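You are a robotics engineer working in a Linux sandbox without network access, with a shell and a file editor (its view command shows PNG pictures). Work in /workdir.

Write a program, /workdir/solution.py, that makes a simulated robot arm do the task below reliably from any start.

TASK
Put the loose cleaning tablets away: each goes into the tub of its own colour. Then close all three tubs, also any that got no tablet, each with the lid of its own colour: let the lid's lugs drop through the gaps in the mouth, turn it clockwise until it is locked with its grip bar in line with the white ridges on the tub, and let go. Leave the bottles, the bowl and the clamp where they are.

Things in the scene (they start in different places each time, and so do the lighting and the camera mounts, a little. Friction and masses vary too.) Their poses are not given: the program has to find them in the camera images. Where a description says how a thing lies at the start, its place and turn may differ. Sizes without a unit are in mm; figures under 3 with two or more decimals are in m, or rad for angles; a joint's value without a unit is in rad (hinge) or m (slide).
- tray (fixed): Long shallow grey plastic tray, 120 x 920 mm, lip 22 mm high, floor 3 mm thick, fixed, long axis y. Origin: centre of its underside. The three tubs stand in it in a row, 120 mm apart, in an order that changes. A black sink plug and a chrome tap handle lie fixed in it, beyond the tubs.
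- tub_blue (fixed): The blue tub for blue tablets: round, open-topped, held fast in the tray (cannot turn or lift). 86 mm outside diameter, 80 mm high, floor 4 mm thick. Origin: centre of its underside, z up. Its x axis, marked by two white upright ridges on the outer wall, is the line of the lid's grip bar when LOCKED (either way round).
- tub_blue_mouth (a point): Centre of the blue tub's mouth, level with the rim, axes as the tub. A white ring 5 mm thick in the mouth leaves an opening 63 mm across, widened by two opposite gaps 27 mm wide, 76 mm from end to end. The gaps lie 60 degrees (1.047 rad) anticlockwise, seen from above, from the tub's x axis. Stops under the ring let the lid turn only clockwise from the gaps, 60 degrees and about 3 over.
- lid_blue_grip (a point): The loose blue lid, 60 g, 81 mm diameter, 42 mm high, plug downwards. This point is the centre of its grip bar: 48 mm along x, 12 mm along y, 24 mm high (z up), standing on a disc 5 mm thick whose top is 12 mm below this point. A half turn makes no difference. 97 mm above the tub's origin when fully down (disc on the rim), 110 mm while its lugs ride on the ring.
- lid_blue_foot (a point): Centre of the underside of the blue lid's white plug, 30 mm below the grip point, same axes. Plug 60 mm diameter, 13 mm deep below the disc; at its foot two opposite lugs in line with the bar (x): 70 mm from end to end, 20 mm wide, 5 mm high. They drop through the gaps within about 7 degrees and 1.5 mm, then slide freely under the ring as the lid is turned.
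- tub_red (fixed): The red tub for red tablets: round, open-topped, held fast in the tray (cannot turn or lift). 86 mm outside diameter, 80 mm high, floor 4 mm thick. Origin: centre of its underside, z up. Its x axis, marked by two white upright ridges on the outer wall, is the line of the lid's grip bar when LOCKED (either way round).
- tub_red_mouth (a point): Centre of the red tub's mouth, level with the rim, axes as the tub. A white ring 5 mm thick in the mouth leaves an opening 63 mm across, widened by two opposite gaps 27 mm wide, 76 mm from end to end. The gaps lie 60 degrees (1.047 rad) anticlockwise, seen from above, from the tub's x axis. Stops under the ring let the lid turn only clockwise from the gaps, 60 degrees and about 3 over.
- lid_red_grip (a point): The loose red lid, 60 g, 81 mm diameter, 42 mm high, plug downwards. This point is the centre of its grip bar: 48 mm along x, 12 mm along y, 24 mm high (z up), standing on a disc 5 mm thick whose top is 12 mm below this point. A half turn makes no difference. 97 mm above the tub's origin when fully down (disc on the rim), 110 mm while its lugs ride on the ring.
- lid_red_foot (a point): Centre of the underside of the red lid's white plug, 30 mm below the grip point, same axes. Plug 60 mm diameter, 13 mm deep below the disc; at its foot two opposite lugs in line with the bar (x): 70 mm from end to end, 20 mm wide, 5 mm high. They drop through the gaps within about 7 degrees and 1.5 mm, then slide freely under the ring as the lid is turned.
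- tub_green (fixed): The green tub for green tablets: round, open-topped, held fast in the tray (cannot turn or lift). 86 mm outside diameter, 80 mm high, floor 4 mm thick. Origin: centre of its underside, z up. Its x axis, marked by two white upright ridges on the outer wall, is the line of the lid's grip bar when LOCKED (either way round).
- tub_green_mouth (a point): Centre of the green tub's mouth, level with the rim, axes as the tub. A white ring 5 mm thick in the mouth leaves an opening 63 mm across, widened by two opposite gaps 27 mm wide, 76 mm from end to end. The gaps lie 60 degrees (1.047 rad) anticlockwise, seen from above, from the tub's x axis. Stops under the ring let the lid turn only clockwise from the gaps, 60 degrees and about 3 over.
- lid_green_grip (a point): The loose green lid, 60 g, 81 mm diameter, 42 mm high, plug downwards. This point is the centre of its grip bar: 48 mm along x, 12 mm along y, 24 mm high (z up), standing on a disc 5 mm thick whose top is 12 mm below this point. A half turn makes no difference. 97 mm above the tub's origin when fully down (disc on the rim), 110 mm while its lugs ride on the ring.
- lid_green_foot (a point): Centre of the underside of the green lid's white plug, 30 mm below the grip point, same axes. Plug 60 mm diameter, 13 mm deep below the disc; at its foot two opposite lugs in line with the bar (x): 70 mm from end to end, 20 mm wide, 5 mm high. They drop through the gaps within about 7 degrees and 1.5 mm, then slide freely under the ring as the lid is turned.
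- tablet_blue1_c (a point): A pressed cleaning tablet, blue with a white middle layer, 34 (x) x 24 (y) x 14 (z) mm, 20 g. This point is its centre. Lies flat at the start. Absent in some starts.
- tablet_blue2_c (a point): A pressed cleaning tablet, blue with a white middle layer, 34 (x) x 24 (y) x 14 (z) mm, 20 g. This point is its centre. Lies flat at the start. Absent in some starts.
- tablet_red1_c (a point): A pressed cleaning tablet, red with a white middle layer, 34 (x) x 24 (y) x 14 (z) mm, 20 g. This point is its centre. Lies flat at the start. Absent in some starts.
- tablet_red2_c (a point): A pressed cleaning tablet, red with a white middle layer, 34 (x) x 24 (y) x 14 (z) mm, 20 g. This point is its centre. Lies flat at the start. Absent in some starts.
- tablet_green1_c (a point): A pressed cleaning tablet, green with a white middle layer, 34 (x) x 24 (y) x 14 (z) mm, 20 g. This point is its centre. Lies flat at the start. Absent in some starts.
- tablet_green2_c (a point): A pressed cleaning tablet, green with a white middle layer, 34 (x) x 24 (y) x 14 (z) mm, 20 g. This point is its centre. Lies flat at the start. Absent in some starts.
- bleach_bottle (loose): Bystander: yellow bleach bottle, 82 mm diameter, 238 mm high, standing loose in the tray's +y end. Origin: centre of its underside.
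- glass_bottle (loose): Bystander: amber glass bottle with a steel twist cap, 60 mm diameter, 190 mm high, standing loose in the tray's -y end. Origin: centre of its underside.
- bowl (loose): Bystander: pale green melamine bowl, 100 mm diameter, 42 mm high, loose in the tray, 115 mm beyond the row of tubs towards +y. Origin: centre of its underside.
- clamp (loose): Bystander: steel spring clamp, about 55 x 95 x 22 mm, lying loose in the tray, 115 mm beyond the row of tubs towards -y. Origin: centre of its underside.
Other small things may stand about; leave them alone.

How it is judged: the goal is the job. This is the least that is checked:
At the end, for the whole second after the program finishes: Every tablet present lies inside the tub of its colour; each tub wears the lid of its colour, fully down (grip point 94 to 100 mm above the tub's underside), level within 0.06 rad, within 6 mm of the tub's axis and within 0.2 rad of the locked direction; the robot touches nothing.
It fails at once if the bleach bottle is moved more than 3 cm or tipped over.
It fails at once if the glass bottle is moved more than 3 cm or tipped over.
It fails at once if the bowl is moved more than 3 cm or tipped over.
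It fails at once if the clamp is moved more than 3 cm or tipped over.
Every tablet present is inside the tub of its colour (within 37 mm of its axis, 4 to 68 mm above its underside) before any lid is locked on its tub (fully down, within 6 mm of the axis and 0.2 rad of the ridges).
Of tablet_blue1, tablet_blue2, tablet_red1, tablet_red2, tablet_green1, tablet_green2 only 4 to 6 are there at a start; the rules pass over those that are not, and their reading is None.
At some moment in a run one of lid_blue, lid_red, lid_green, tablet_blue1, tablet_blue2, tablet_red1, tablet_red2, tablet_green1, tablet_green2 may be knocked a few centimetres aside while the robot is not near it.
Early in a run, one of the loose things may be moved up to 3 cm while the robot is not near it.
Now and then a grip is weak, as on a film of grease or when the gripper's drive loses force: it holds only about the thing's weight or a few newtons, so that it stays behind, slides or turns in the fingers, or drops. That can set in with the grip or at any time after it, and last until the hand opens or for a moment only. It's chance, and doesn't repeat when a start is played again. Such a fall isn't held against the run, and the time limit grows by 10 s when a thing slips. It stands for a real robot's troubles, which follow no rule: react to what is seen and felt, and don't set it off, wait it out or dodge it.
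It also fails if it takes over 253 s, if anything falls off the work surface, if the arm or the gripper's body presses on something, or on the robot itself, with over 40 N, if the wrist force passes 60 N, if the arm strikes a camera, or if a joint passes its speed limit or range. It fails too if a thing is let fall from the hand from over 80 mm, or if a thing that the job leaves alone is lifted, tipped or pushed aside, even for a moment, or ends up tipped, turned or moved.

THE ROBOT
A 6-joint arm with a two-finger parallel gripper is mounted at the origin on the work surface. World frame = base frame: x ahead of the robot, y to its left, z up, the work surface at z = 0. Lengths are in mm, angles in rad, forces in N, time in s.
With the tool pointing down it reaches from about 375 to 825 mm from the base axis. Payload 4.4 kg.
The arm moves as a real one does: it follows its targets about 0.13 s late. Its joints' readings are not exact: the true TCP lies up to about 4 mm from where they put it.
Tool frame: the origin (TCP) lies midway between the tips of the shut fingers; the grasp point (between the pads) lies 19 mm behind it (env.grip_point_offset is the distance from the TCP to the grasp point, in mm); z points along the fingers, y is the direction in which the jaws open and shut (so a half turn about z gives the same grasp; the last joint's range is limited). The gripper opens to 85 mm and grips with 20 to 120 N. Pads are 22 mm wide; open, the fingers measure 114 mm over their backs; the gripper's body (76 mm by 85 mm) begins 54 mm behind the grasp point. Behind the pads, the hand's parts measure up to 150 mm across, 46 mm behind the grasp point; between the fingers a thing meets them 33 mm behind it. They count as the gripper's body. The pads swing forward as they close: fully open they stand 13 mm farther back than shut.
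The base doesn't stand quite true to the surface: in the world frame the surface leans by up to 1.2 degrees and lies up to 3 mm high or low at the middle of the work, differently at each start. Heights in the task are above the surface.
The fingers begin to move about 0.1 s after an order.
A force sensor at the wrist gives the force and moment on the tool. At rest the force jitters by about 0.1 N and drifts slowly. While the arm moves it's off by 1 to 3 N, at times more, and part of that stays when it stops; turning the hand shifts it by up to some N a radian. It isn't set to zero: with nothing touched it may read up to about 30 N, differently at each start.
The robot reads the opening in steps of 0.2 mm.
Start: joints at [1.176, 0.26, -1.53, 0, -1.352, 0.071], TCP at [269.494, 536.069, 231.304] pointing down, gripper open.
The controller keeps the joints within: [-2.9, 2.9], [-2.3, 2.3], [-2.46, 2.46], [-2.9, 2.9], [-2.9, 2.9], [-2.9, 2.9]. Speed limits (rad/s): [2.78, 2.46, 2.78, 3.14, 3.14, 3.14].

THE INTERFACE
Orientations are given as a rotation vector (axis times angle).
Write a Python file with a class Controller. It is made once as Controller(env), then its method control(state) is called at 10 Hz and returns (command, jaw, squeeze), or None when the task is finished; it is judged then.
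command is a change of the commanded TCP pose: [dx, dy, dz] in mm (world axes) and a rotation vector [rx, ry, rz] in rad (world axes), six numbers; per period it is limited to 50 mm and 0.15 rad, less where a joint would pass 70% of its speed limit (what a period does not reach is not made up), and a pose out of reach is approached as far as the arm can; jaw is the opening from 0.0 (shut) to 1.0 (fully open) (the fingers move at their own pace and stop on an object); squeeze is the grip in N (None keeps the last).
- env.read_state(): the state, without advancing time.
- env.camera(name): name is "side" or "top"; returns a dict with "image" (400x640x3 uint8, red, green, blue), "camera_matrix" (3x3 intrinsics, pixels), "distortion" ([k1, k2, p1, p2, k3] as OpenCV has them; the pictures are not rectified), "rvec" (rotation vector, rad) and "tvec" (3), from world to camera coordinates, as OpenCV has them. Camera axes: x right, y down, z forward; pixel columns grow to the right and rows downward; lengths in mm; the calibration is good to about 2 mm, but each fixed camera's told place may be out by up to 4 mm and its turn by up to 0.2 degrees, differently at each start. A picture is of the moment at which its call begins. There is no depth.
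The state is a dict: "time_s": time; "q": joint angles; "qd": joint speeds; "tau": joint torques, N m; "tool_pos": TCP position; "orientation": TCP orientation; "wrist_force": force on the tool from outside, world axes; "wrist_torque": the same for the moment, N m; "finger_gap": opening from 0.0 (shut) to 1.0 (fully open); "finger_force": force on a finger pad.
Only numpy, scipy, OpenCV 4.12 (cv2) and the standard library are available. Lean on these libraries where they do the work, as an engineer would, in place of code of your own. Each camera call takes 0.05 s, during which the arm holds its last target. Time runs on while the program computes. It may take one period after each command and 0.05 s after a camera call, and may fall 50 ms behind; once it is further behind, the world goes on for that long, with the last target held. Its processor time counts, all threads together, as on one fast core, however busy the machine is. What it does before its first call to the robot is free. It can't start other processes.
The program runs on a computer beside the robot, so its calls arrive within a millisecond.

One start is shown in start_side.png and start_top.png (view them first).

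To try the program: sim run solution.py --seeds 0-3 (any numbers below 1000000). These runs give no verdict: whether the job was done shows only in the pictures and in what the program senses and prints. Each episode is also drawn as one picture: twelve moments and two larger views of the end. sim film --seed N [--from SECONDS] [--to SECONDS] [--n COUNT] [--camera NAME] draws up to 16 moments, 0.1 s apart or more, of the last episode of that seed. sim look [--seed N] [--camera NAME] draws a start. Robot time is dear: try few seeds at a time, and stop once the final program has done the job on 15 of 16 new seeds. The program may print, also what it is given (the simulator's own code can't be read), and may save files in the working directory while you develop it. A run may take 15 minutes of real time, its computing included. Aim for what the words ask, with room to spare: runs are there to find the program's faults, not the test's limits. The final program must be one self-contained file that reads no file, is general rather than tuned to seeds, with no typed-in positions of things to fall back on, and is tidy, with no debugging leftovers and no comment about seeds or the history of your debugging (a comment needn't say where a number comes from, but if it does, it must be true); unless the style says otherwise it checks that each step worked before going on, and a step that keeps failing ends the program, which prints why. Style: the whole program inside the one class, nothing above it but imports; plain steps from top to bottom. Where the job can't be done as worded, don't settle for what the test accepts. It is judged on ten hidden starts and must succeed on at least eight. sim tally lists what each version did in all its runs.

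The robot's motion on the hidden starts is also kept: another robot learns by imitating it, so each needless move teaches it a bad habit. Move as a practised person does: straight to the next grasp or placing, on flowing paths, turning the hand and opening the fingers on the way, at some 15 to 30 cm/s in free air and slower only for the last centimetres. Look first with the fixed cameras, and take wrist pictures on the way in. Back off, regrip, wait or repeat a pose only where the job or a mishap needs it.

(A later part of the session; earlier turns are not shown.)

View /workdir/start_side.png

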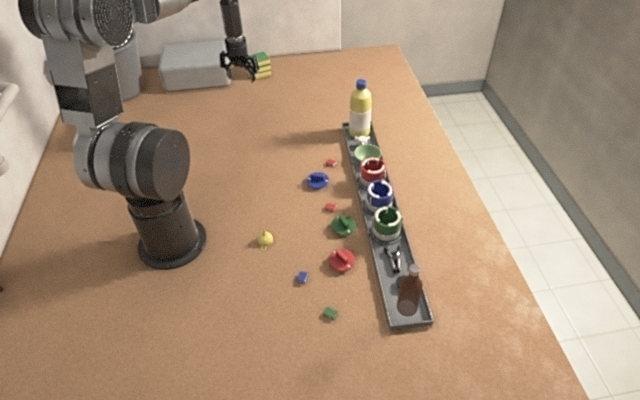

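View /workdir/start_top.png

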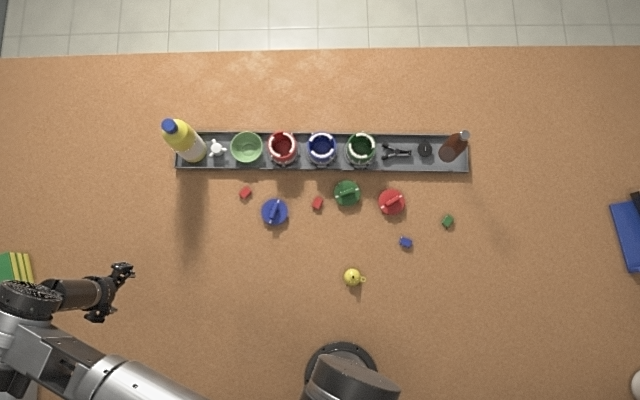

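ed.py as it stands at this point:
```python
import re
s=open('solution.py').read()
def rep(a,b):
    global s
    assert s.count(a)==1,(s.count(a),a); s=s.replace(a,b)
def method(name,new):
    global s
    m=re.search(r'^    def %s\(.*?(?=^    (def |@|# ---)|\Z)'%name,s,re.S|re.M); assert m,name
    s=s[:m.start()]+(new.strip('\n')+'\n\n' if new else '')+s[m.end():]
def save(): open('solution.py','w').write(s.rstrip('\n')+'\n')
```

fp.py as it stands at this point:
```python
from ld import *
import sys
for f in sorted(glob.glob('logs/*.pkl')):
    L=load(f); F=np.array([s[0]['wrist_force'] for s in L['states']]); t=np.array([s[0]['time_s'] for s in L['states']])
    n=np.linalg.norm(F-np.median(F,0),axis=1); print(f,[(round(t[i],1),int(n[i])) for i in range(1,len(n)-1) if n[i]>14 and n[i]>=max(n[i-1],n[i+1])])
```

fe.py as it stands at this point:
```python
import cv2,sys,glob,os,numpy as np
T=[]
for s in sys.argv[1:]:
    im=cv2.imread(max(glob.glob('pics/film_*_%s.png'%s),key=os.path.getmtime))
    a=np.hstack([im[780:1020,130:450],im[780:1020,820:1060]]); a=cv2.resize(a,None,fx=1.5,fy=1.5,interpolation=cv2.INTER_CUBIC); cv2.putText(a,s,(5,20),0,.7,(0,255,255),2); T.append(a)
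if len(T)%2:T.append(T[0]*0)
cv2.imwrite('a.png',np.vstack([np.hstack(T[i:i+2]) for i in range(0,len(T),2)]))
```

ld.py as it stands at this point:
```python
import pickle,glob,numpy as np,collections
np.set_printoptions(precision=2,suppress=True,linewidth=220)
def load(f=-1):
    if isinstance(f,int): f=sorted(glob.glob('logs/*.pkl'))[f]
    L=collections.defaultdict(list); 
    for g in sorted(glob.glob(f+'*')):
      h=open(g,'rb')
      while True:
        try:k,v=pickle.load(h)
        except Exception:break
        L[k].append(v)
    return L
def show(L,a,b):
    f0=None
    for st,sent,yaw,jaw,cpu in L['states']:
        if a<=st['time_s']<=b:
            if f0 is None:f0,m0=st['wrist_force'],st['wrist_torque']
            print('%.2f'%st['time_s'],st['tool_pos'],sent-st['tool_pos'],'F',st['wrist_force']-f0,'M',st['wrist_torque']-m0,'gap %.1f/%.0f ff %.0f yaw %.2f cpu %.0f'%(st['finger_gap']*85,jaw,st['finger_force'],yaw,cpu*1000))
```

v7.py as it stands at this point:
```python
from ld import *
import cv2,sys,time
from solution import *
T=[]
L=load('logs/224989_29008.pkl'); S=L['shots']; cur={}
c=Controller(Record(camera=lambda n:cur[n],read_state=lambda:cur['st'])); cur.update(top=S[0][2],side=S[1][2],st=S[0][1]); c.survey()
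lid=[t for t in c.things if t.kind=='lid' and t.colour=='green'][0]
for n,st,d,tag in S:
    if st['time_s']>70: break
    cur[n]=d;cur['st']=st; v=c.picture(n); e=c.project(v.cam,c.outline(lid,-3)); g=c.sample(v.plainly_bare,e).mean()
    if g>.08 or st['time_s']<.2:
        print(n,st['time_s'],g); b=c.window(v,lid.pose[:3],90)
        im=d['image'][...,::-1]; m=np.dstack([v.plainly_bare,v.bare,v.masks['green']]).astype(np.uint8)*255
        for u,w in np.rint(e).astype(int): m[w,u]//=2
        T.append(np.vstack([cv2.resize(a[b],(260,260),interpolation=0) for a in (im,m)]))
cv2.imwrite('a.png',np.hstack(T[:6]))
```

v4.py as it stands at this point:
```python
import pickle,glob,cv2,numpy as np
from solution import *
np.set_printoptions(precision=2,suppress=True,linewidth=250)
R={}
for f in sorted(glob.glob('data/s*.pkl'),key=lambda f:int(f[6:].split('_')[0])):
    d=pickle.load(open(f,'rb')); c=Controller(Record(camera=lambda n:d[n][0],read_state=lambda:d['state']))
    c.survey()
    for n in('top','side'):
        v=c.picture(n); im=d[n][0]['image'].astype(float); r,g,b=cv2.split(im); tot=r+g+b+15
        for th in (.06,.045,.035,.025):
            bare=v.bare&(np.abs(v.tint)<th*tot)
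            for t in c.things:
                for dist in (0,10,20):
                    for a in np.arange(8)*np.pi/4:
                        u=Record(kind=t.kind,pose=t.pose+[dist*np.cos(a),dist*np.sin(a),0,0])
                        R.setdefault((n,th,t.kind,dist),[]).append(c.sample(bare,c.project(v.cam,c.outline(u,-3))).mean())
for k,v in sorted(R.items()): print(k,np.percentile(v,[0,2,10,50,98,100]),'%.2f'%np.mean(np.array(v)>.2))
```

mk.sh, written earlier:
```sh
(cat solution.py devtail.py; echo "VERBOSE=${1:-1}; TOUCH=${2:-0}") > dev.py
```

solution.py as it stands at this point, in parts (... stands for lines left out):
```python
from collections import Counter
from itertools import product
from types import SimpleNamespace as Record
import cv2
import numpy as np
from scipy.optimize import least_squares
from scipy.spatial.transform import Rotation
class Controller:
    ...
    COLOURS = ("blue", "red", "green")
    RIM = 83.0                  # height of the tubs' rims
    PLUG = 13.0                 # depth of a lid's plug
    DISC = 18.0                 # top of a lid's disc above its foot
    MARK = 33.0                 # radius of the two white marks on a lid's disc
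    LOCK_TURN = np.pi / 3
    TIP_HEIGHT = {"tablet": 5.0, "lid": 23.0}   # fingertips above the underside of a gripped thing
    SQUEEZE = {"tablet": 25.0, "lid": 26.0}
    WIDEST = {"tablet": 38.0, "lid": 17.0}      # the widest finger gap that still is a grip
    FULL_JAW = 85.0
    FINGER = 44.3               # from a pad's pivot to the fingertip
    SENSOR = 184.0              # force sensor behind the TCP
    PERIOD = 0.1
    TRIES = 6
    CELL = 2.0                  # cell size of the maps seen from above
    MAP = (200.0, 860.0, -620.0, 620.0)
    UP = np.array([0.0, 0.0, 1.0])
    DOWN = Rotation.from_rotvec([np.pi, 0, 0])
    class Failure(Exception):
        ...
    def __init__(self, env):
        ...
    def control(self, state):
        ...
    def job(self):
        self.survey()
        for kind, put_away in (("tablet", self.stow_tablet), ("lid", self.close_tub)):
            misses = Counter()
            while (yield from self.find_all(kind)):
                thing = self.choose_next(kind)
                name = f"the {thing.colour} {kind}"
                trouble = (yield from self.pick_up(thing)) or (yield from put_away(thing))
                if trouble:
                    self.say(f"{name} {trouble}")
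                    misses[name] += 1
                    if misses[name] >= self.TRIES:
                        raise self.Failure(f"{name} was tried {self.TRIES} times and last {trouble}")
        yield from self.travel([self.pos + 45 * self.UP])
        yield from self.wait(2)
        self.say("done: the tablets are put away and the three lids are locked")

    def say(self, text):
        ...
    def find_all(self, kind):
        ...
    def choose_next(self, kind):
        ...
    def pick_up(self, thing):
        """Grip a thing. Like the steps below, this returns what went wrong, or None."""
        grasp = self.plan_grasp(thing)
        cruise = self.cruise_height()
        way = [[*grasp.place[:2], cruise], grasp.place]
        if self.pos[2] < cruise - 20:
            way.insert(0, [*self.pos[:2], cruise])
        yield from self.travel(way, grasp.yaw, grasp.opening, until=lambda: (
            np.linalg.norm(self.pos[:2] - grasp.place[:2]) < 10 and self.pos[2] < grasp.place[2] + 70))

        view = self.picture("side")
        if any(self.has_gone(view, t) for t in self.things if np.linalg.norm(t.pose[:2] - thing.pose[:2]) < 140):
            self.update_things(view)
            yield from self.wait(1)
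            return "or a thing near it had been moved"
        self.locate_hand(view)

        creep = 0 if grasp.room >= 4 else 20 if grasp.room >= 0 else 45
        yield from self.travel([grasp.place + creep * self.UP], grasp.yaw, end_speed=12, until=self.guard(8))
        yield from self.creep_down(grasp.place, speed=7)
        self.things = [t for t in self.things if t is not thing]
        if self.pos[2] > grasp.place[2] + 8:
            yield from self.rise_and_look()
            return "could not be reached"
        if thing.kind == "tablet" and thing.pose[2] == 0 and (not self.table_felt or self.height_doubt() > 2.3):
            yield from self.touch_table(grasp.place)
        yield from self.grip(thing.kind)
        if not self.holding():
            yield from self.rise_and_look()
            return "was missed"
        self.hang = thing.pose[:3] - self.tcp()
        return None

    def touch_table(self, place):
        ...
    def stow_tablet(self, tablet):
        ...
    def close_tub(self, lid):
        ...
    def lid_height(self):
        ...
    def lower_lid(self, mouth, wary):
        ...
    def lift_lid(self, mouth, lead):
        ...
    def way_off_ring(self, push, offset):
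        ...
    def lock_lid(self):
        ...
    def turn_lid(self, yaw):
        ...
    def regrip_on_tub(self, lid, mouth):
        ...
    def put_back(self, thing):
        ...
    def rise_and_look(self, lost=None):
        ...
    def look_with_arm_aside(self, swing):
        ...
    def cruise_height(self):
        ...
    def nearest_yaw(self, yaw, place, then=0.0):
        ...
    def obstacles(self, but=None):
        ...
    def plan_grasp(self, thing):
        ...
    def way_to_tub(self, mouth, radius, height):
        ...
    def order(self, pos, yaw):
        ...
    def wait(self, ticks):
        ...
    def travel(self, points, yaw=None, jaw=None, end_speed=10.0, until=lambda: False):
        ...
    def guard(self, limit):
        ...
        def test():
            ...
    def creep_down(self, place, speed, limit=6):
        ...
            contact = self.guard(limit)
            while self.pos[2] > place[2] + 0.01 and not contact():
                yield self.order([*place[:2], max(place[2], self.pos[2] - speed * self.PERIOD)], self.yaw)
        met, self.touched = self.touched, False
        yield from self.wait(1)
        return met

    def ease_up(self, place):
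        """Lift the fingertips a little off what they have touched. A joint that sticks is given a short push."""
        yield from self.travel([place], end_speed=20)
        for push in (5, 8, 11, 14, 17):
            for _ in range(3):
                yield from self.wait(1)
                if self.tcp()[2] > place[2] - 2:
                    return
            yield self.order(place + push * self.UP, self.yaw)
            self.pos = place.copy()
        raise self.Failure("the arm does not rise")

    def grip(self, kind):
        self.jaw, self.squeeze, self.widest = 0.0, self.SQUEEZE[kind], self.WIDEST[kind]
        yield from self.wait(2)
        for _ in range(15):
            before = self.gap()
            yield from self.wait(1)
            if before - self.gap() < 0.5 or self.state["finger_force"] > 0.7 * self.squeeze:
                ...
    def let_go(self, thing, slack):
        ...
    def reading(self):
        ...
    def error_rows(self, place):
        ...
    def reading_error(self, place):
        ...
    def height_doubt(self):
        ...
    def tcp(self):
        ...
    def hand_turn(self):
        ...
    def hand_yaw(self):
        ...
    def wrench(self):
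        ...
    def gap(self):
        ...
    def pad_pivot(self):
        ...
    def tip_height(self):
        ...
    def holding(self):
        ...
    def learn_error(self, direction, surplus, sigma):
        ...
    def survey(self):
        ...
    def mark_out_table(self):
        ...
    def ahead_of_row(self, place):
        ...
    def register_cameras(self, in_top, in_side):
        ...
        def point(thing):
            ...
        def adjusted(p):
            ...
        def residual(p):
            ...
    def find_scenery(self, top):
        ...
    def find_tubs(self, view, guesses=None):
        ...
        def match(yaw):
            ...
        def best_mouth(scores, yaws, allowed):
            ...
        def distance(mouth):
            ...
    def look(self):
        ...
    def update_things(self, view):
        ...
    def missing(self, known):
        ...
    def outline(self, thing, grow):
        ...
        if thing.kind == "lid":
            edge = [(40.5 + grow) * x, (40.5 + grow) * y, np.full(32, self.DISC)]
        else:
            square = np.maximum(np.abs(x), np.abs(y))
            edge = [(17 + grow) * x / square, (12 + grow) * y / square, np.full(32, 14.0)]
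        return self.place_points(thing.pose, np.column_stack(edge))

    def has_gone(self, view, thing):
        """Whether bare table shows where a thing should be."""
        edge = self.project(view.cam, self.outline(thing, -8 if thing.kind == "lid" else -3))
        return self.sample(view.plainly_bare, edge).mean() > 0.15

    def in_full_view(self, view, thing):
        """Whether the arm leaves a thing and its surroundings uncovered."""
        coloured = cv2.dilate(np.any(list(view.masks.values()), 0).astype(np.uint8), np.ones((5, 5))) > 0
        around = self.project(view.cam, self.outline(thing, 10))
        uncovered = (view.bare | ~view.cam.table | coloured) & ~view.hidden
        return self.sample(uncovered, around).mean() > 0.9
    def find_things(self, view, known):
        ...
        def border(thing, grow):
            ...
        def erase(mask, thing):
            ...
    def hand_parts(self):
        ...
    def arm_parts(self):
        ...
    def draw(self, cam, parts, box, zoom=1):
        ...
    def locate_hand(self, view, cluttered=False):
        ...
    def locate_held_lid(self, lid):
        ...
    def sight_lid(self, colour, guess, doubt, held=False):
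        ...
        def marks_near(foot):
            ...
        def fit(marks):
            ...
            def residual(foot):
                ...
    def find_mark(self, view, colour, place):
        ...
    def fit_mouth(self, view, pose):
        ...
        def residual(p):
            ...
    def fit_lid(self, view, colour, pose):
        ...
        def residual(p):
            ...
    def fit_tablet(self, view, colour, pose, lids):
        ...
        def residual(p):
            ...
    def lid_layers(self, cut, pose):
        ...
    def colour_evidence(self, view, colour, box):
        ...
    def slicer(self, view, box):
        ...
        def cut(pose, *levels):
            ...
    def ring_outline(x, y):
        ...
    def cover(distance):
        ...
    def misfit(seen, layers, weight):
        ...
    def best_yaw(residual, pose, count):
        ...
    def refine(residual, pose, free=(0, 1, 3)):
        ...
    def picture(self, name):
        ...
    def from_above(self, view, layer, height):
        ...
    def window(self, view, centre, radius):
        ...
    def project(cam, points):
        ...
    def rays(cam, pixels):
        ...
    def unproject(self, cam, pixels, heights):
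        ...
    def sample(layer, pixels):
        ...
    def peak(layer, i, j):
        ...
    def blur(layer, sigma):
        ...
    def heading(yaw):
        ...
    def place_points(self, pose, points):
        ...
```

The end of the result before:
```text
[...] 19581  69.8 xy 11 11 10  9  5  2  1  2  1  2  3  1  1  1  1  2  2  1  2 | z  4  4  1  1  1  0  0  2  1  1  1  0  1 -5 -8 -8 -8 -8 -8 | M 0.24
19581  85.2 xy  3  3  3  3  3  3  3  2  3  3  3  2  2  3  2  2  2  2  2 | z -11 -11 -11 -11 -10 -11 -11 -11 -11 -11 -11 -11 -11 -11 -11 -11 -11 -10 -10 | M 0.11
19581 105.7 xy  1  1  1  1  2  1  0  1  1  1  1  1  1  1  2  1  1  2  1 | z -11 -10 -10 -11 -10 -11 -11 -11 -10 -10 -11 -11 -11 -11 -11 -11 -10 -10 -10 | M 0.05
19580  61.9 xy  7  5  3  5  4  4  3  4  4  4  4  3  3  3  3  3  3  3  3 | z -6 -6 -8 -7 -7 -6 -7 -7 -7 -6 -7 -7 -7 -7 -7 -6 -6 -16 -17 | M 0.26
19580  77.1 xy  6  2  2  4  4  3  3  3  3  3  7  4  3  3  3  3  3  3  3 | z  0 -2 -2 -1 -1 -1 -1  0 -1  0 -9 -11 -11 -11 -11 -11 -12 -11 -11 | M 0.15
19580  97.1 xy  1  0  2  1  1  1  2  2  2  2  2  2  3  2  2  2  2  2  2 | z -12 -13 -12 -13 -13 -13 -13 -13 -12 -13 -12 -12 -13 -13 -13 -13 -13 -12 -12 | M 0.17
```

```bash
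cd /workdir && cat > e20.py <<'E'
from ed import *
method('ease_up','''
    def ease_up(self, place):
        """Lift the fingertips a little off what they have touched."""
        yield from self.travel([place], end_speed=20)
        for _ in range(3):
            yield from self.wait(1)
            if self.tcp()[2] > place[2] - 2:
                return
        # Far out the shoulder sticks on so short a move, and the place has to be reached from above.
        yield from self.travel([place + 17 * self.UP], end_speed=25)
        yield from self.wait(2)
        yield from self.travel([place])
        yield from self.wait(2)
''')
save()
E
python3 e20.py; awk 'length>120{print FILENAME": "FNR}' solution.py; sh mk.sh 1 0; cat dev.py inject.py > inj.py; mv logs/* oldlogs/; sim run inj.py --seeds 19 > out.txt; grep -v -E " (hand|pick tablet|grip tablet|sight) " out.txt; python3 fp.py; sim run solution.py --seeds 300-303
```

```text
seed 19: ran (111.65 s, 1.0 s of it while the program computed)
  peaks (forces smoothed over 0.04 s; joint_speed as a share of its limit): {'wrist_N': 19.56, 'joint_speed': 0.48}
  printed:
    logs/226601_27873.pkl
    0.1 survey [('lb', [381.0, 208.0]), ('tb', [432.0, -90.0]), ('tb', [426.0, 119.0]), ('lr', [434.0, 34.0]), ('tr', [472.0, 217.0]), ('tr', [387.0, -370.0]), ('lg', [510.0, -226.0]), ('tg', [392.0, -204.0]), ('tg', [367.0, 396.0])]
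    6.2 touch [0.52] [1.86 1.42 0.97]
    13.1 gone [('tg', [391.8, -203.6, 0.0, 0.2])] new [('tg', [356.9, -220.9, 0.0, 0.2])]
    13.2 s: the blue tablet or a thing near it had been moved
    16.8 s: the blue tablet slipped out of the fingers
    50.9 CASE 0
    50.9 pick lid red [434.13  34.29   9.     1.06] room 12 open 36
    54.0 grip lid 11.0 31 [433.85  34.65  32.03] [-0.28  0.36  0.03]
    57.5 lowered at ring [0.   0.27 8.1 ] h 8.0 F [-4.34  0.3  14.52] nudge [0. 0.]
    57.5 s: the red lid caught on the ring
    62.2 lowered at ring [0.21 0.06 0.49] h -11.6 F [ 0.11 -0.19 -0.16] nudge [-0.4  -0.01]
    62.2 s: the red lid has slid or tilted in the fingers
    69.0 grip lid 11.2 30 [702.91  44.95  94.51] [ 0.51 -0.4   0.85]
    69.2 lowered at ring [  0.     0.   -12.33] h -12.3 F [-0.64  0.61  1.22] nudge [0. 0.]
    71.0 CASE 1
    71.0 pick lid green [ 509.76 -225.63    0.      0.7 ] room 12 open 36
    74.4 grip lid 11.3 31 [ 509.7  -225.45   23.29] [-0.06  0.18  0.29]
    76.4 INJECT [698.02 -75.83 132.84]
    76.7 lowered at ring [ 4.02 -3.52 26.71] h 26.7 F [-0.21 -0.1   0.48] nudge [0. 0.]
    85.2 grip lid 11.2 30 [695.55 -73.98  94.45] [ 0.29 -0.1   0.56]
    85.4 lowered at ring [  0.     0.   -12.11] h -12.1 F [-0.88  0.6   1.77] nudge [0. 0.]
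    87.2 CASE 2
    87.2 pick lid blue [381.08 207.8    0.     0.39] room 12 open 36
    91.0 grip lid 11.3 30 [381.22 208.29  23.63] [0.14 0.48 0.63]
    96.5 lowered at ring [0.12 0.16 0.35] h 0.2 F [-3.09  0.74 11.97] nudge [3.5 0. ]
    96.5 s: the blue lid caught on the ring
    99.5 lowered at ring [0.31 0.9  0.44] h -0.1 F [-0.78  2.68 10.74] nudge [ 3.1  -0.02]
    99.5 s: the blue lid has slid or tilted in the fingers
    107.0 grip lid 11.2 30 [ 690.08 -193.65   94.84] [ 0.31 -0.11  0.72]
    107.2 lowered at ring [  0.     0.   -11.88] h -11.9 F [-0.39  0.66  1.37] nudge [0. 0.]
    110.2 s: done: the tablets are put away and the three lids are locked
seed 19 drawn, picture: /workdir/pics/film_79_19.png
1 run
logs/226601_27873.pkl [(np.float64(5.6), 17), (np.float64(14.8), 15), (np.float64(25.6), 15), (np.float64(32.6), 16), (np.float64(47.5), 14), (np.float64(54.0), 15), (np.float64(57.6), 14), (np.float64(57.8), 14), (np.float64(66.4), 19), (np.float64(66.8), 19), (np.float64(91.0), 14), (np.float64(104.8), 19)]
seed 300: ran (75.23 s, 1.82 s of it while the program computed)
  peaks (forces smoothed over 0.04 s; joint_speed as a share of its limit): {'wrist_N': 16.19, 'joint_speed': 0.5}
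  printed:
    73.9 s: done: the tablets are put away and the three lids are locked
seed 301: ran (80.22 s, 1.07 s of it while the program computed)
  peaks (forces smoothed over 0.04 s; joint_speed as a share of its limit): {'wrist_N': 18.99, 'joint_speed': 0.45}
  printed:
    78.9 s: done: the tablets are put away and the three lids are locked
seed 302: ran (76.22 s, 1.27 s of it while the program computed)
  peaks (forces smoothed over 0.04 s; joint_speed as a share of its limit): {'wrist_N': 30.01, 'joint_speed': 0.48}
  printed:
    43.5 s: the blue lid slipped out of the fingers
    74.9 s: done: the tablets are put away and the three lids are locked
seed 303: ran (70.53 s, 1.63 s of it while the program computed)
  peaks (forces smoothed over 0.04 s; joint_speed as a share of its limit): {'wrist_N': 28.81, 'joint_speed': 0.46}
  printed:
    17.3 s: the green tablet slipped out of the fingers
    69.2 s: done: the tablets are put away and the three lids are locked
seed 300 drawn, picture: /workdir/pics/film_83_300.png
seed 301 drawn, picture: /workdir/pics/film_83_301.png
seed 302 drawn, picture: /workdir/pics/film_83_302.png
seed 303 drawn, picture: /workdir/pics/film_83_303.png
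4 run
```

```bash
cd /workdir && md5sum solution.py; sim run solution.py --seeds 304-307; python3 fe.py 300 301 302 303 304 305 306 307
```

View /workdir/a.png

```text
147762e7ed0ddb608c4a8aa6475e276f  solution.py
seed 304: ran (66.62 s, 0.97 s of it while the program computed)
  peaks (forces smoothed over 0.04 s; joint_speed as a share of its limit): {'wrist_N': 14.66, 'joint_speed': 0.49}
  printed:
    65.3 s: done: the tablets are put away and the three lids are locked
seed 305: ran (73.05 s, 0.95 s of it while the program computed)
  peaks (forces smoothed over 0.04 s; joint_speed as a share of its limit): {'wrist_N': 18.28, 'joint_speed': 0.54}
  printed:
    71.8 s: done: the tablets are put away and the three lids are locked
seed 306: ran (73.11 s, 1.01 s of it while the program computed)
  peaks (forces smoothed over 0.04 s; joint_speed as a share of its limit): {'wrist_N': 14.72, 'joint_speed': 0.55}
  printed:
    71.8 s: done: the tablets are put away and the three lids are locked
seed 307: ran (79.04 s, 0.94 s of it while the program computed)
  peaks (forces smoothed over 0.04 s; joint_speed as a share of its limit): {'wrist_N': 19.04, 'joint_speed': 0.49}
  printed:
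    77.7 s: done: the tablets are put away and the three lids are locked
seed 304 drawn, picture: /workdir/pics/film_87_304.png
seed 305 drawn, picture: /workdir/pics/film_87_305.png
seed 306 drawn, picture: /workdir/pics/film_87_306.png
seed 307 drawn, picture: /workdir/pics/film_87_307.png
4 run
```

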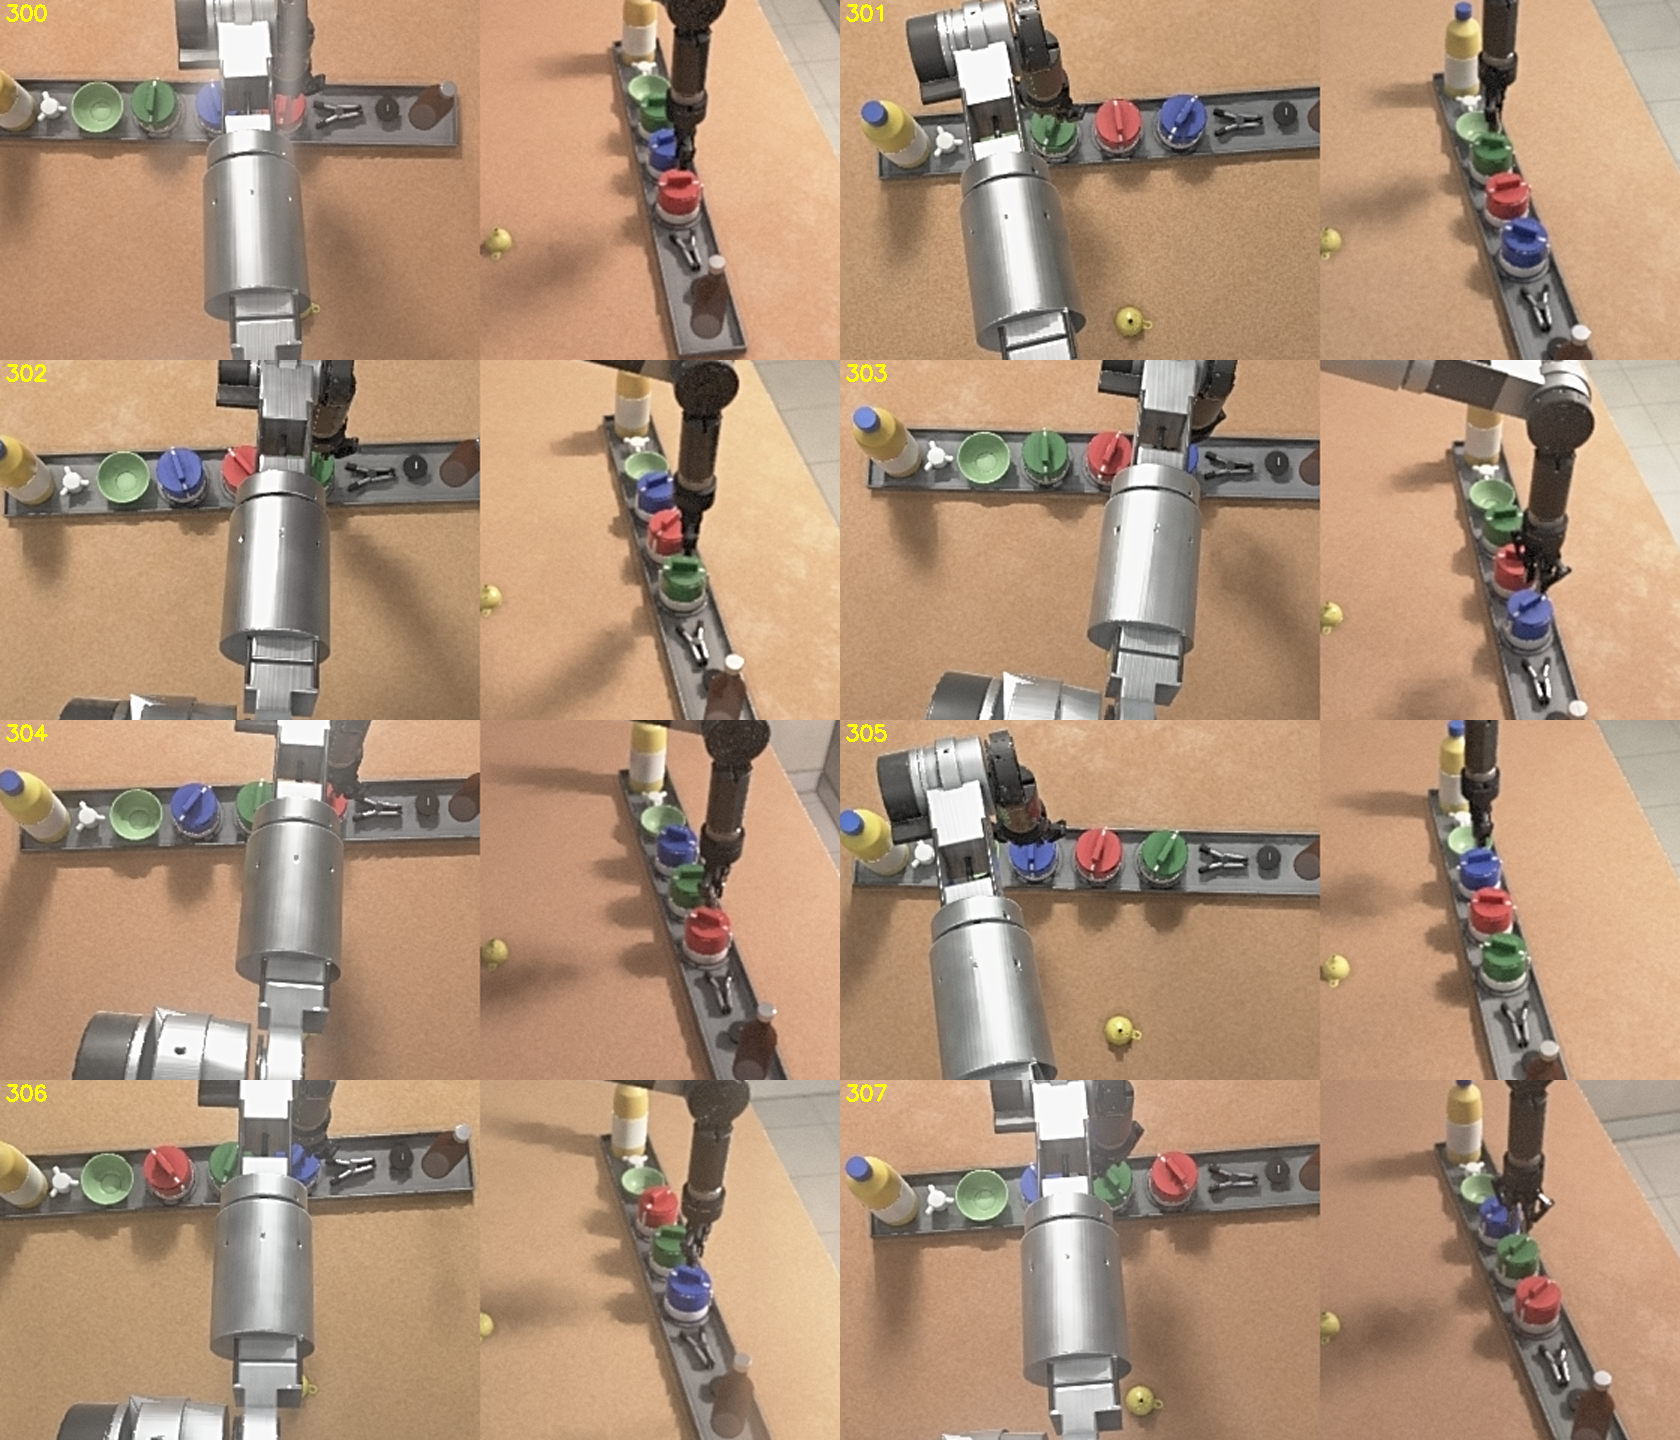

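```bash
cd /workdir && sim run solution.py --seeds 308-311
```

```text
seed 308: ran (81.2 s, 1.1 s of it while the program computed)
  peaks (forces smoothed over 0.04 s; joint_speed as a share of its limit): {'wrist_N': 29.58, 'joint_speed': 0.49}
  printed:
    59.0 s: the blue lid has slid or tilted in the fingers
    79.9 s: done: the tablets are put away and the three lids are locked
seed 309: ran (74.83 s, 0.48 s of it while the program computed)
  peaks (forces smoothed over 0.04 s; joint_speed as a share of its limit): {'wrist_N': 27.58, 'joint_speed': 0.44}
  printed:
    21.6 s: the red tablet slipped out of the fingers
    73.5 s: done: the tablets are put away and the three lids are locked
seed 310: ran (115.86 s, 1.01 s of it while the program computed)
  peaks (forces smoothed over 0.04 s; joint_speed as a share of its limit): {'wrist_N': 15.77, 'joint_speed': 0.5}
  printed:
    3.1 s: the green tablet or a thing near it had been moved
    79.6 s: the green tablet or a thing near it had been moved
    88.3 s: the green tablet or a thing near it had been moved
    97.1 s: the green tablet or a thing near it had been moved
    105.8 s: the green tablet or a thing near it had been moved
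    114.6 s: the green tablet or a thing near it had been moved
    114.6 s: stopped: the green tablet was tried 6 times and last or a thing near it had been moved
seed 311: ran (88.64 s, 1.24 s of it while the program computed)
  peaks (forces smoothed over 0.04 s; joint_speed as a share of its limit): {'wrist_N': 23.82, 'joint_speed': 0.5}
  printed:
    31.9 s: the red tablet slipped out of the fingers
    87.3 s: done: the tablets are put away and the three lids are locked
seed 308 drawn, picture: /workdir/pics/film_91_308.png
seed 309 drawn, picture: /workdir/pics/film_91_309.png
seed 310 drawn, picture: /workdir/pics/film_91_310.png
seed 311 drawn, picture: /workdir/pics/film_91_311.png
4 run
```

```bash
cd /workdir && sh mk.sh 1 0; mv logs/* oldlogs/; cat dev.py > short.py; cat >> short.py <<'E'

Dev = Controller
class Controller(Dev):
    def control(s, st):
        return Dev.control(s, st) if st['time_s'] < 14 else None
E
sim run short.py --seeds 310; cat > v7.py <<'E'
from ld import *
import cv2,sys,time
from solution import *
T=[]
L=load(-1); S=L['shots']; cur={}
c=Controller(Record(camera=lambda n:cur[n],read_state=lambda:cur['st'])); cur.update(top=S[0][2],side=S[1][2],st=S[0][1]); c.survey()
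for n,st,d,tag in S:
  cur[n]=d;cur['st']=st; v=c.picture(n)
  for t in c.things:
    e=c.project(v.cam,c.outline(t,-3)); g=c.sample(v.plainly_bare,e).mean()
    if t.kind=='tablet' and t.colour=='green' and t.pose[1]>200:
        print(n,st['time_s'],t.pose,g,np.median(c.sample(v.tint,e)),np.median(c.sample(v.light,e))); b=c.window(v,t.pose[:3],70)
        im=d['image'][...,::-1]; m=np.dstack([v.plainly_bare,v.bare,v.masks['green']]).astype(np.uint8)*255
        for u,w in np.rint(e).astype(int): m[w,u]//=2
        T.append(np.vstack([cv2.resize(a[b],(260,260),interpolation=0) for a in (im,m)]))
cv2.imwrite('a.png',np.hstack(T[:6]))
E
python3 v7.py
```

View /workdir/a.png

```text
seed 310: ran (15.34 s, 0.54 s of it while the program computed)
  peaks (forces smoothed over 0.04 s; joint_speed as a share of its limit): {'wrist_N': 14.11, 'joint_speed': 0.5}
  printed:
    logs/227265_32538.pkl
    0.1 hand [267.65 532.43 236.37] [ 4.   -1.27] e [3.7  1.93 0.32]
    0.1 hand [267.65 532.43 236.37] [-0.96  1.04] e [ 3.23  2.1  -0.58]
    0.1 survey [('lb', [541.0, -24.0]), ('tb', [429.0, -94.0]), ('tb', [562.0, 228.0]), ('lr', [383.0, -232.0]), ('tr', [438.0, -320.0]), ('tr', [486.0, 61.0]), ('lg', [549.0, 312.0]), ('tg', [569.0, -216.0]), ('tg', [512.0, 448.0])]
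    0.1 pick tablet green [511.73 448.36   0.     2.49] room 12 open 48
    2.4 gone [('tb', [428.8, -93.7, 0.0, 1.8]), ('tg', [511.7, 448.4, 0.0, 2.5])] new [('tb', [424.3, -66.0, 0.0, 1.9])]
    2.6 s: the green tablet or a thing near it had been moved
    5.5 gone [] new [('tg', [511.8, 448.3, 0.0, 2.5])]
    5.5 gone [('tg', [511.8, 448.3, 0.0, 2.5])] new []
    8.8 gone [] new [('tg', [511.6, 448.5, 0.0, 2.5])]
    8.8 pick tablet red [485.98  61.35   0.     2.47] room 12 open 48
    9.7 hand [483.97  57.62  97.26] [ 0.5  -2.99] e [3.36 1.83 0.61]
    13.7 touch [1.48] [3.23 0.91 2.01]
seed 310 drawn, picture: /workdir/pics/film_92_310.png
1 run
top 0.0 [511.73 448.36   0.     2.49] 0.0 -36.992752 0.5301205
side 0.05 [511.73 448.36   0.     2.49] 0.25 -15.906843 0.71646345
side 2.4417 [511.73 448.36   0.     2.49] 0.1875 -17.918182 0.7380952
top 5.4917 [511.73 448.36   0.     2.49] 0.0 -38.21234 0.53614455
side 5.5417 [511.73 448.36   0.     2.49] 0.21875 -17.200935 0.74846625
top 8.7917 [511.73 448.36   0.     2.49] 0.0 -37.974823 0.5301205
side 8.8417 [511.73 448.36   0.     2.49] 0.0 0.8711029 0.44508672
side 9.6917 [511.73 448.36   0.     2.49] 0.0 0.93333316 0.46
```

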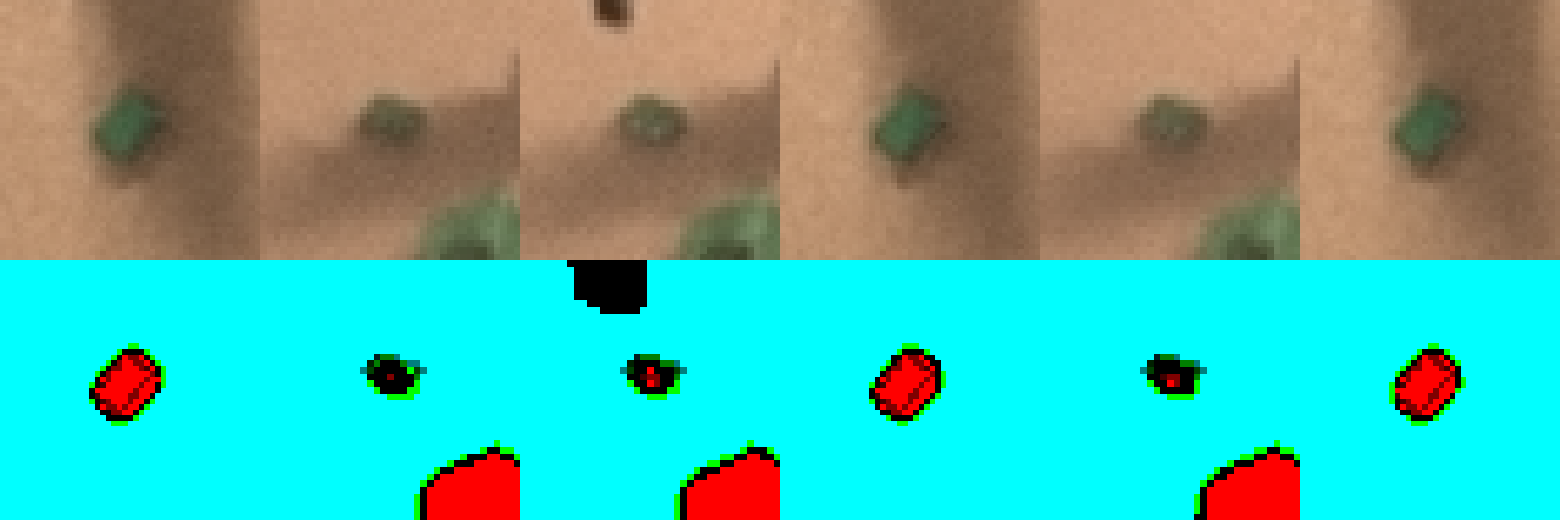

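```bash
cd /workdir && cat > v4.py <<'E'
from ld import *
import cv2
from solution import *
D=[(lambda d:(d['top'][0],d['side'][0],d['state']))(pickle.load(open(f,'rb'))) for f in glob.glob('data/s*.pkl')]
seen=set()
for f in glob.glob('logs/*.pkl')+glob.glob('oldlogs/22[2-9]*.pkl'):
    S=load(f)['shots']; k=tuple(np.round(S[0][2]['tvec'],2))
    if k not in seen: seen.add(k); D.append((S[0][2],S[1][2],S[0][1]))
R={}
for top,side,st in D:
    d=dict(top=top,side=side); c=Controller(Record(camera=lambda n:d[n],read_state=lambda:st)); c.survey()
    for n in('top','side'):
        v=c.picture(n); pb=v.plainly_bare.astype(np.uint8)
        for name,B,g in (('now',pb,-3),('in5',pb,-5),('cross-3',cv2.erode(pb,cv2.getStructuringElement(1,(3,3))),-3),('cross-1',cv2.erode(pb,cv2.getStructuringElement(1,(3,3))),-1),('cross0',cv2.erode(pb,cv2.getStructuringElement(1,(3,3))),0),('sq0',cv2.erode(pb,np.ones((3,3))),0)):
            for t in c.things:
                for dist in (0,15,20,30):
                    for a in np.arange(8)*np.pi/4:
                        u=Record(kind=t.kind,pose=t.pose+[dist*np.cos(a),dist*np.sin(a),0,0])
                        R.setdefault((n,t.kind,name),{}).setdefault(dist,[]).append(c.sample(B,c.project(v.cam,c.outline(u,g-(5 if name=='now' else 2)*(t.kind=='lid')))).mean())
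print(len(D))
for k,v in sorted(R.items()): print(k,'still',np.sort(v[0][::8])[-3:],'detect',np.array([np.mean(np.array(v[d])>.12) for d in (15,20,30)]))
E
python3 v4.py
```

```text
55
('side', 'lid', 'cross-1') still [0. 0. 0.] detect [0.65 0.92 1.  ]
('side', 'lid', 'cross-3') still [0. 0. 0.] detect [0.42 0.83 1.  ]
('side', 'lid', 'cross0') still [0. 0. 0.] detect [0.74 0.94 1.  ]
('side', 'lid', 'in5') still [0. 0. 0.] detect [0.55 0.91 1.  ]
('side', 'lid', 'now') still [0. 0. 0.] detect [0.45 0.87 1.  ]
('side', 'lid', 'sq0') still [0. 0. 0.] detect [0.61 0.9  1.  ]
('side', 'tablet', 'cross-1') still [0.03 0.03 0.09] detect [0.87 0.97 0.99]
('side', 'tablet', 'cross-3') still [0. 0. 0.] detect [0.73 0.94 0.99]
('side', 'tablet', 'cross0') still [0.06 0.06 0.16] detect [0.91 0.98 0.99]
('side', 'tablet', 'in5') still [0.   0.   0.06] detect [0.82 0.97 1.  ]
('side', 'tablet', 'now') still [0.06 0.06 0.25] detect [0.92 0.99 1.  ]
('side', 'tablet', 'sq0') still [0.03 0.03 0.06] detect [0.85 0.96 0.99]
('top', 'lid', 'cross-1') still [0. 0. 0.] detect [0.95 1.   1.  ]
('top', 'lid', 'cross-3') still [0. 0. 0.] detect [0.65 1.   1.  ]
('top', 'lid', 'cross0') still [0. 0. 0.] detect [0.99 1.   1.  ]
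('top', 'lid', 'in5') still [0. 0. 0.] detect [0.81 1.   1.  ]
('top', 'lid', 'now') still [0. 0. 0.] detect [0.6 1.  1. ]
('top', 'lid', 'sq0') still [0. 0. 0.] detect [0.94 1.   1.  ]
('top', 'tablet', 'cross-1') still [0. 0. 0.] detect [1. 1. 1.]
('top', 'tablet', 'cross-3') still [0. 0. 0.] detect [0.97 1.   1.  ]
('top', 'tablet', 'cross0') still [0.   0.   0.03] detect [1. 1. 1.]
('top', 'tablet', 'in5') still [0. 0. 0.] detect [0.99 1.   1.  ]
('top', 'tablet', 'now') still [0. 0. 0.] detect [1. 1. 1.]
('top', 'tablet', 'sq0') still [0. 0. 0.] detect [1. 1. 1.]
```

```bash
cd /workdir && cat > e21.py <<'E'
from ed import *
method('has_gone','''
    def has_gone(self, view, thing):
        """Whether bare table shows where a thing should be. A pale thing's blurred edge does not count."""
        bare = cv2.erode(view.plainly_bare.astype(np.uint8), cv2.getStructuringElement(cv2.MORPH_CROSS, (3, 3)))
        return self.sample(bare, self.project(view.cam, self.outline(thing, -2))).mean() > 0.12
''')
rep('"or a thing near it had been moved"','"was not taken, as it or a neighbour had been moved"')
rep('''f"{name} was tried {self.TRIES} times and last {trouble}"''','''f"{name} was tried {self.TRIES} times; the last time it {trouble}"''')
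save()
E
python3 e21.py; awk 'length>120{print FILENAME": "FNR}' solution.py; cat > v10.py <<'E'
from ld import *
from solution import *
import cv2
for f in glob.glob('logs/*.pkl')+sorted(glob.glob('oldlogs/22[2-9]*.pkl')):
    L=load(f); S=L['shots']; cur={}
    c=Controller(Record(camera=lambda n:cur[n],read_state=lambda:cur['st'])); cur.update(top=S[0][2],side=S[1][2],st=S[0][1]); c.survey()
    grips=[(t,a[4]) for t,a in L['notes'] if a[0]=='grip']; ev=[]; mx=0
    for n,st,d,tag in S[2:]:
        while grips and grips[0][0]<st['time_s']:
            p=grips.pop(0)[1]; c.things=[t for t in c.things if np.linalg.norm(t.pose[:2]-p[:2])>12]
        cur[n]=d;cur['st']=st; v=c.picture(n); B=cv2.erode(v.plainly_bare.astype(np.uint8),cv2.getStructuringElement(1,(3,3)))
        for t in list(c.things):
            g=c.sample(B,c.project(v.cam,c.outline(t,-2))).mean()
            if g>.12: ev.append((round(st['time_s']),n,t.kind[0]+t.colour[0],round(float(g),2))); c.things=[u for u in c.things if u is not t]
            else: mx=max(mx,g)
    print(f,'max still %.2f'%mx,ev,[round(t) for t,a in L['notes'] if a[0]=='gone' and a[1]])
E
python3 v10.py
```

```text
logs/227265_32538.pkl max still 0.06 [(2, 'side', 'tb', 0.53)] [2, 6]
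oldlogs/222282_7750.pkl max still 0.00 [] []
oldlogs/222282_7751.pkl max still 0.00 [(17, 'top', 'lg', 0.56)] [17]
oldlogs/222282_7752.pkl max still 0.00 [(17, 'top', 'tb', 1.0)] [17, 22]
oldlogs/222282_7753.pkl max still 0.00 [(48, 'top', 'lr', 0.44)] [48]
oldlogs/223127_20910.pkl max still 0.00 [(32, 'side', 'tb', 1.0)] [32]
oldlogs/223128_20909.pkl max still 0.00 [] []
oldlogs/223631_31938.pkl max still 0.00 [(17, 'top', 'tb', 1.0)] [17]
oldlogs/223632_31941.pkl max still 0.00 [] []
oldlogs/223632_31942.pkl max still 0.00 [] []
oldlogs/223634_31940.pkl max still 0.00 [] []
oldlogs/224248_29358.pkl max still 0.00 [(32, 'side', 'lr', 0.41)] [37]
oldlogs/224989_29007.pkl max still 0.00 [] []
oldlogs/224989_29008.pkl max still 0.06 [] [23, 38]
oldlogs/225987_5021.pkl max still 0.00 [] []
oldlogs/225989_5019.pkl max still 0.00 [(13, 'side', 'tg', 0.94)] [13]
oldlogs/226182_14126.pkl max still 0.00 [(13, 'side', 'tg', 0.94)] [13]
oldlogs/226403_19581.pkl max still 0.00 [(13, 'side', 'tg', 0.94)] [13]
oldlogs/226404_19580.pkl max still 0.00 [(11, 'side', 'lr', 0.41)] [11]
oldlogs/226601_27873.pkl max still 0.00 [(13, 'side', 'tg', 0.94)] [13]
```

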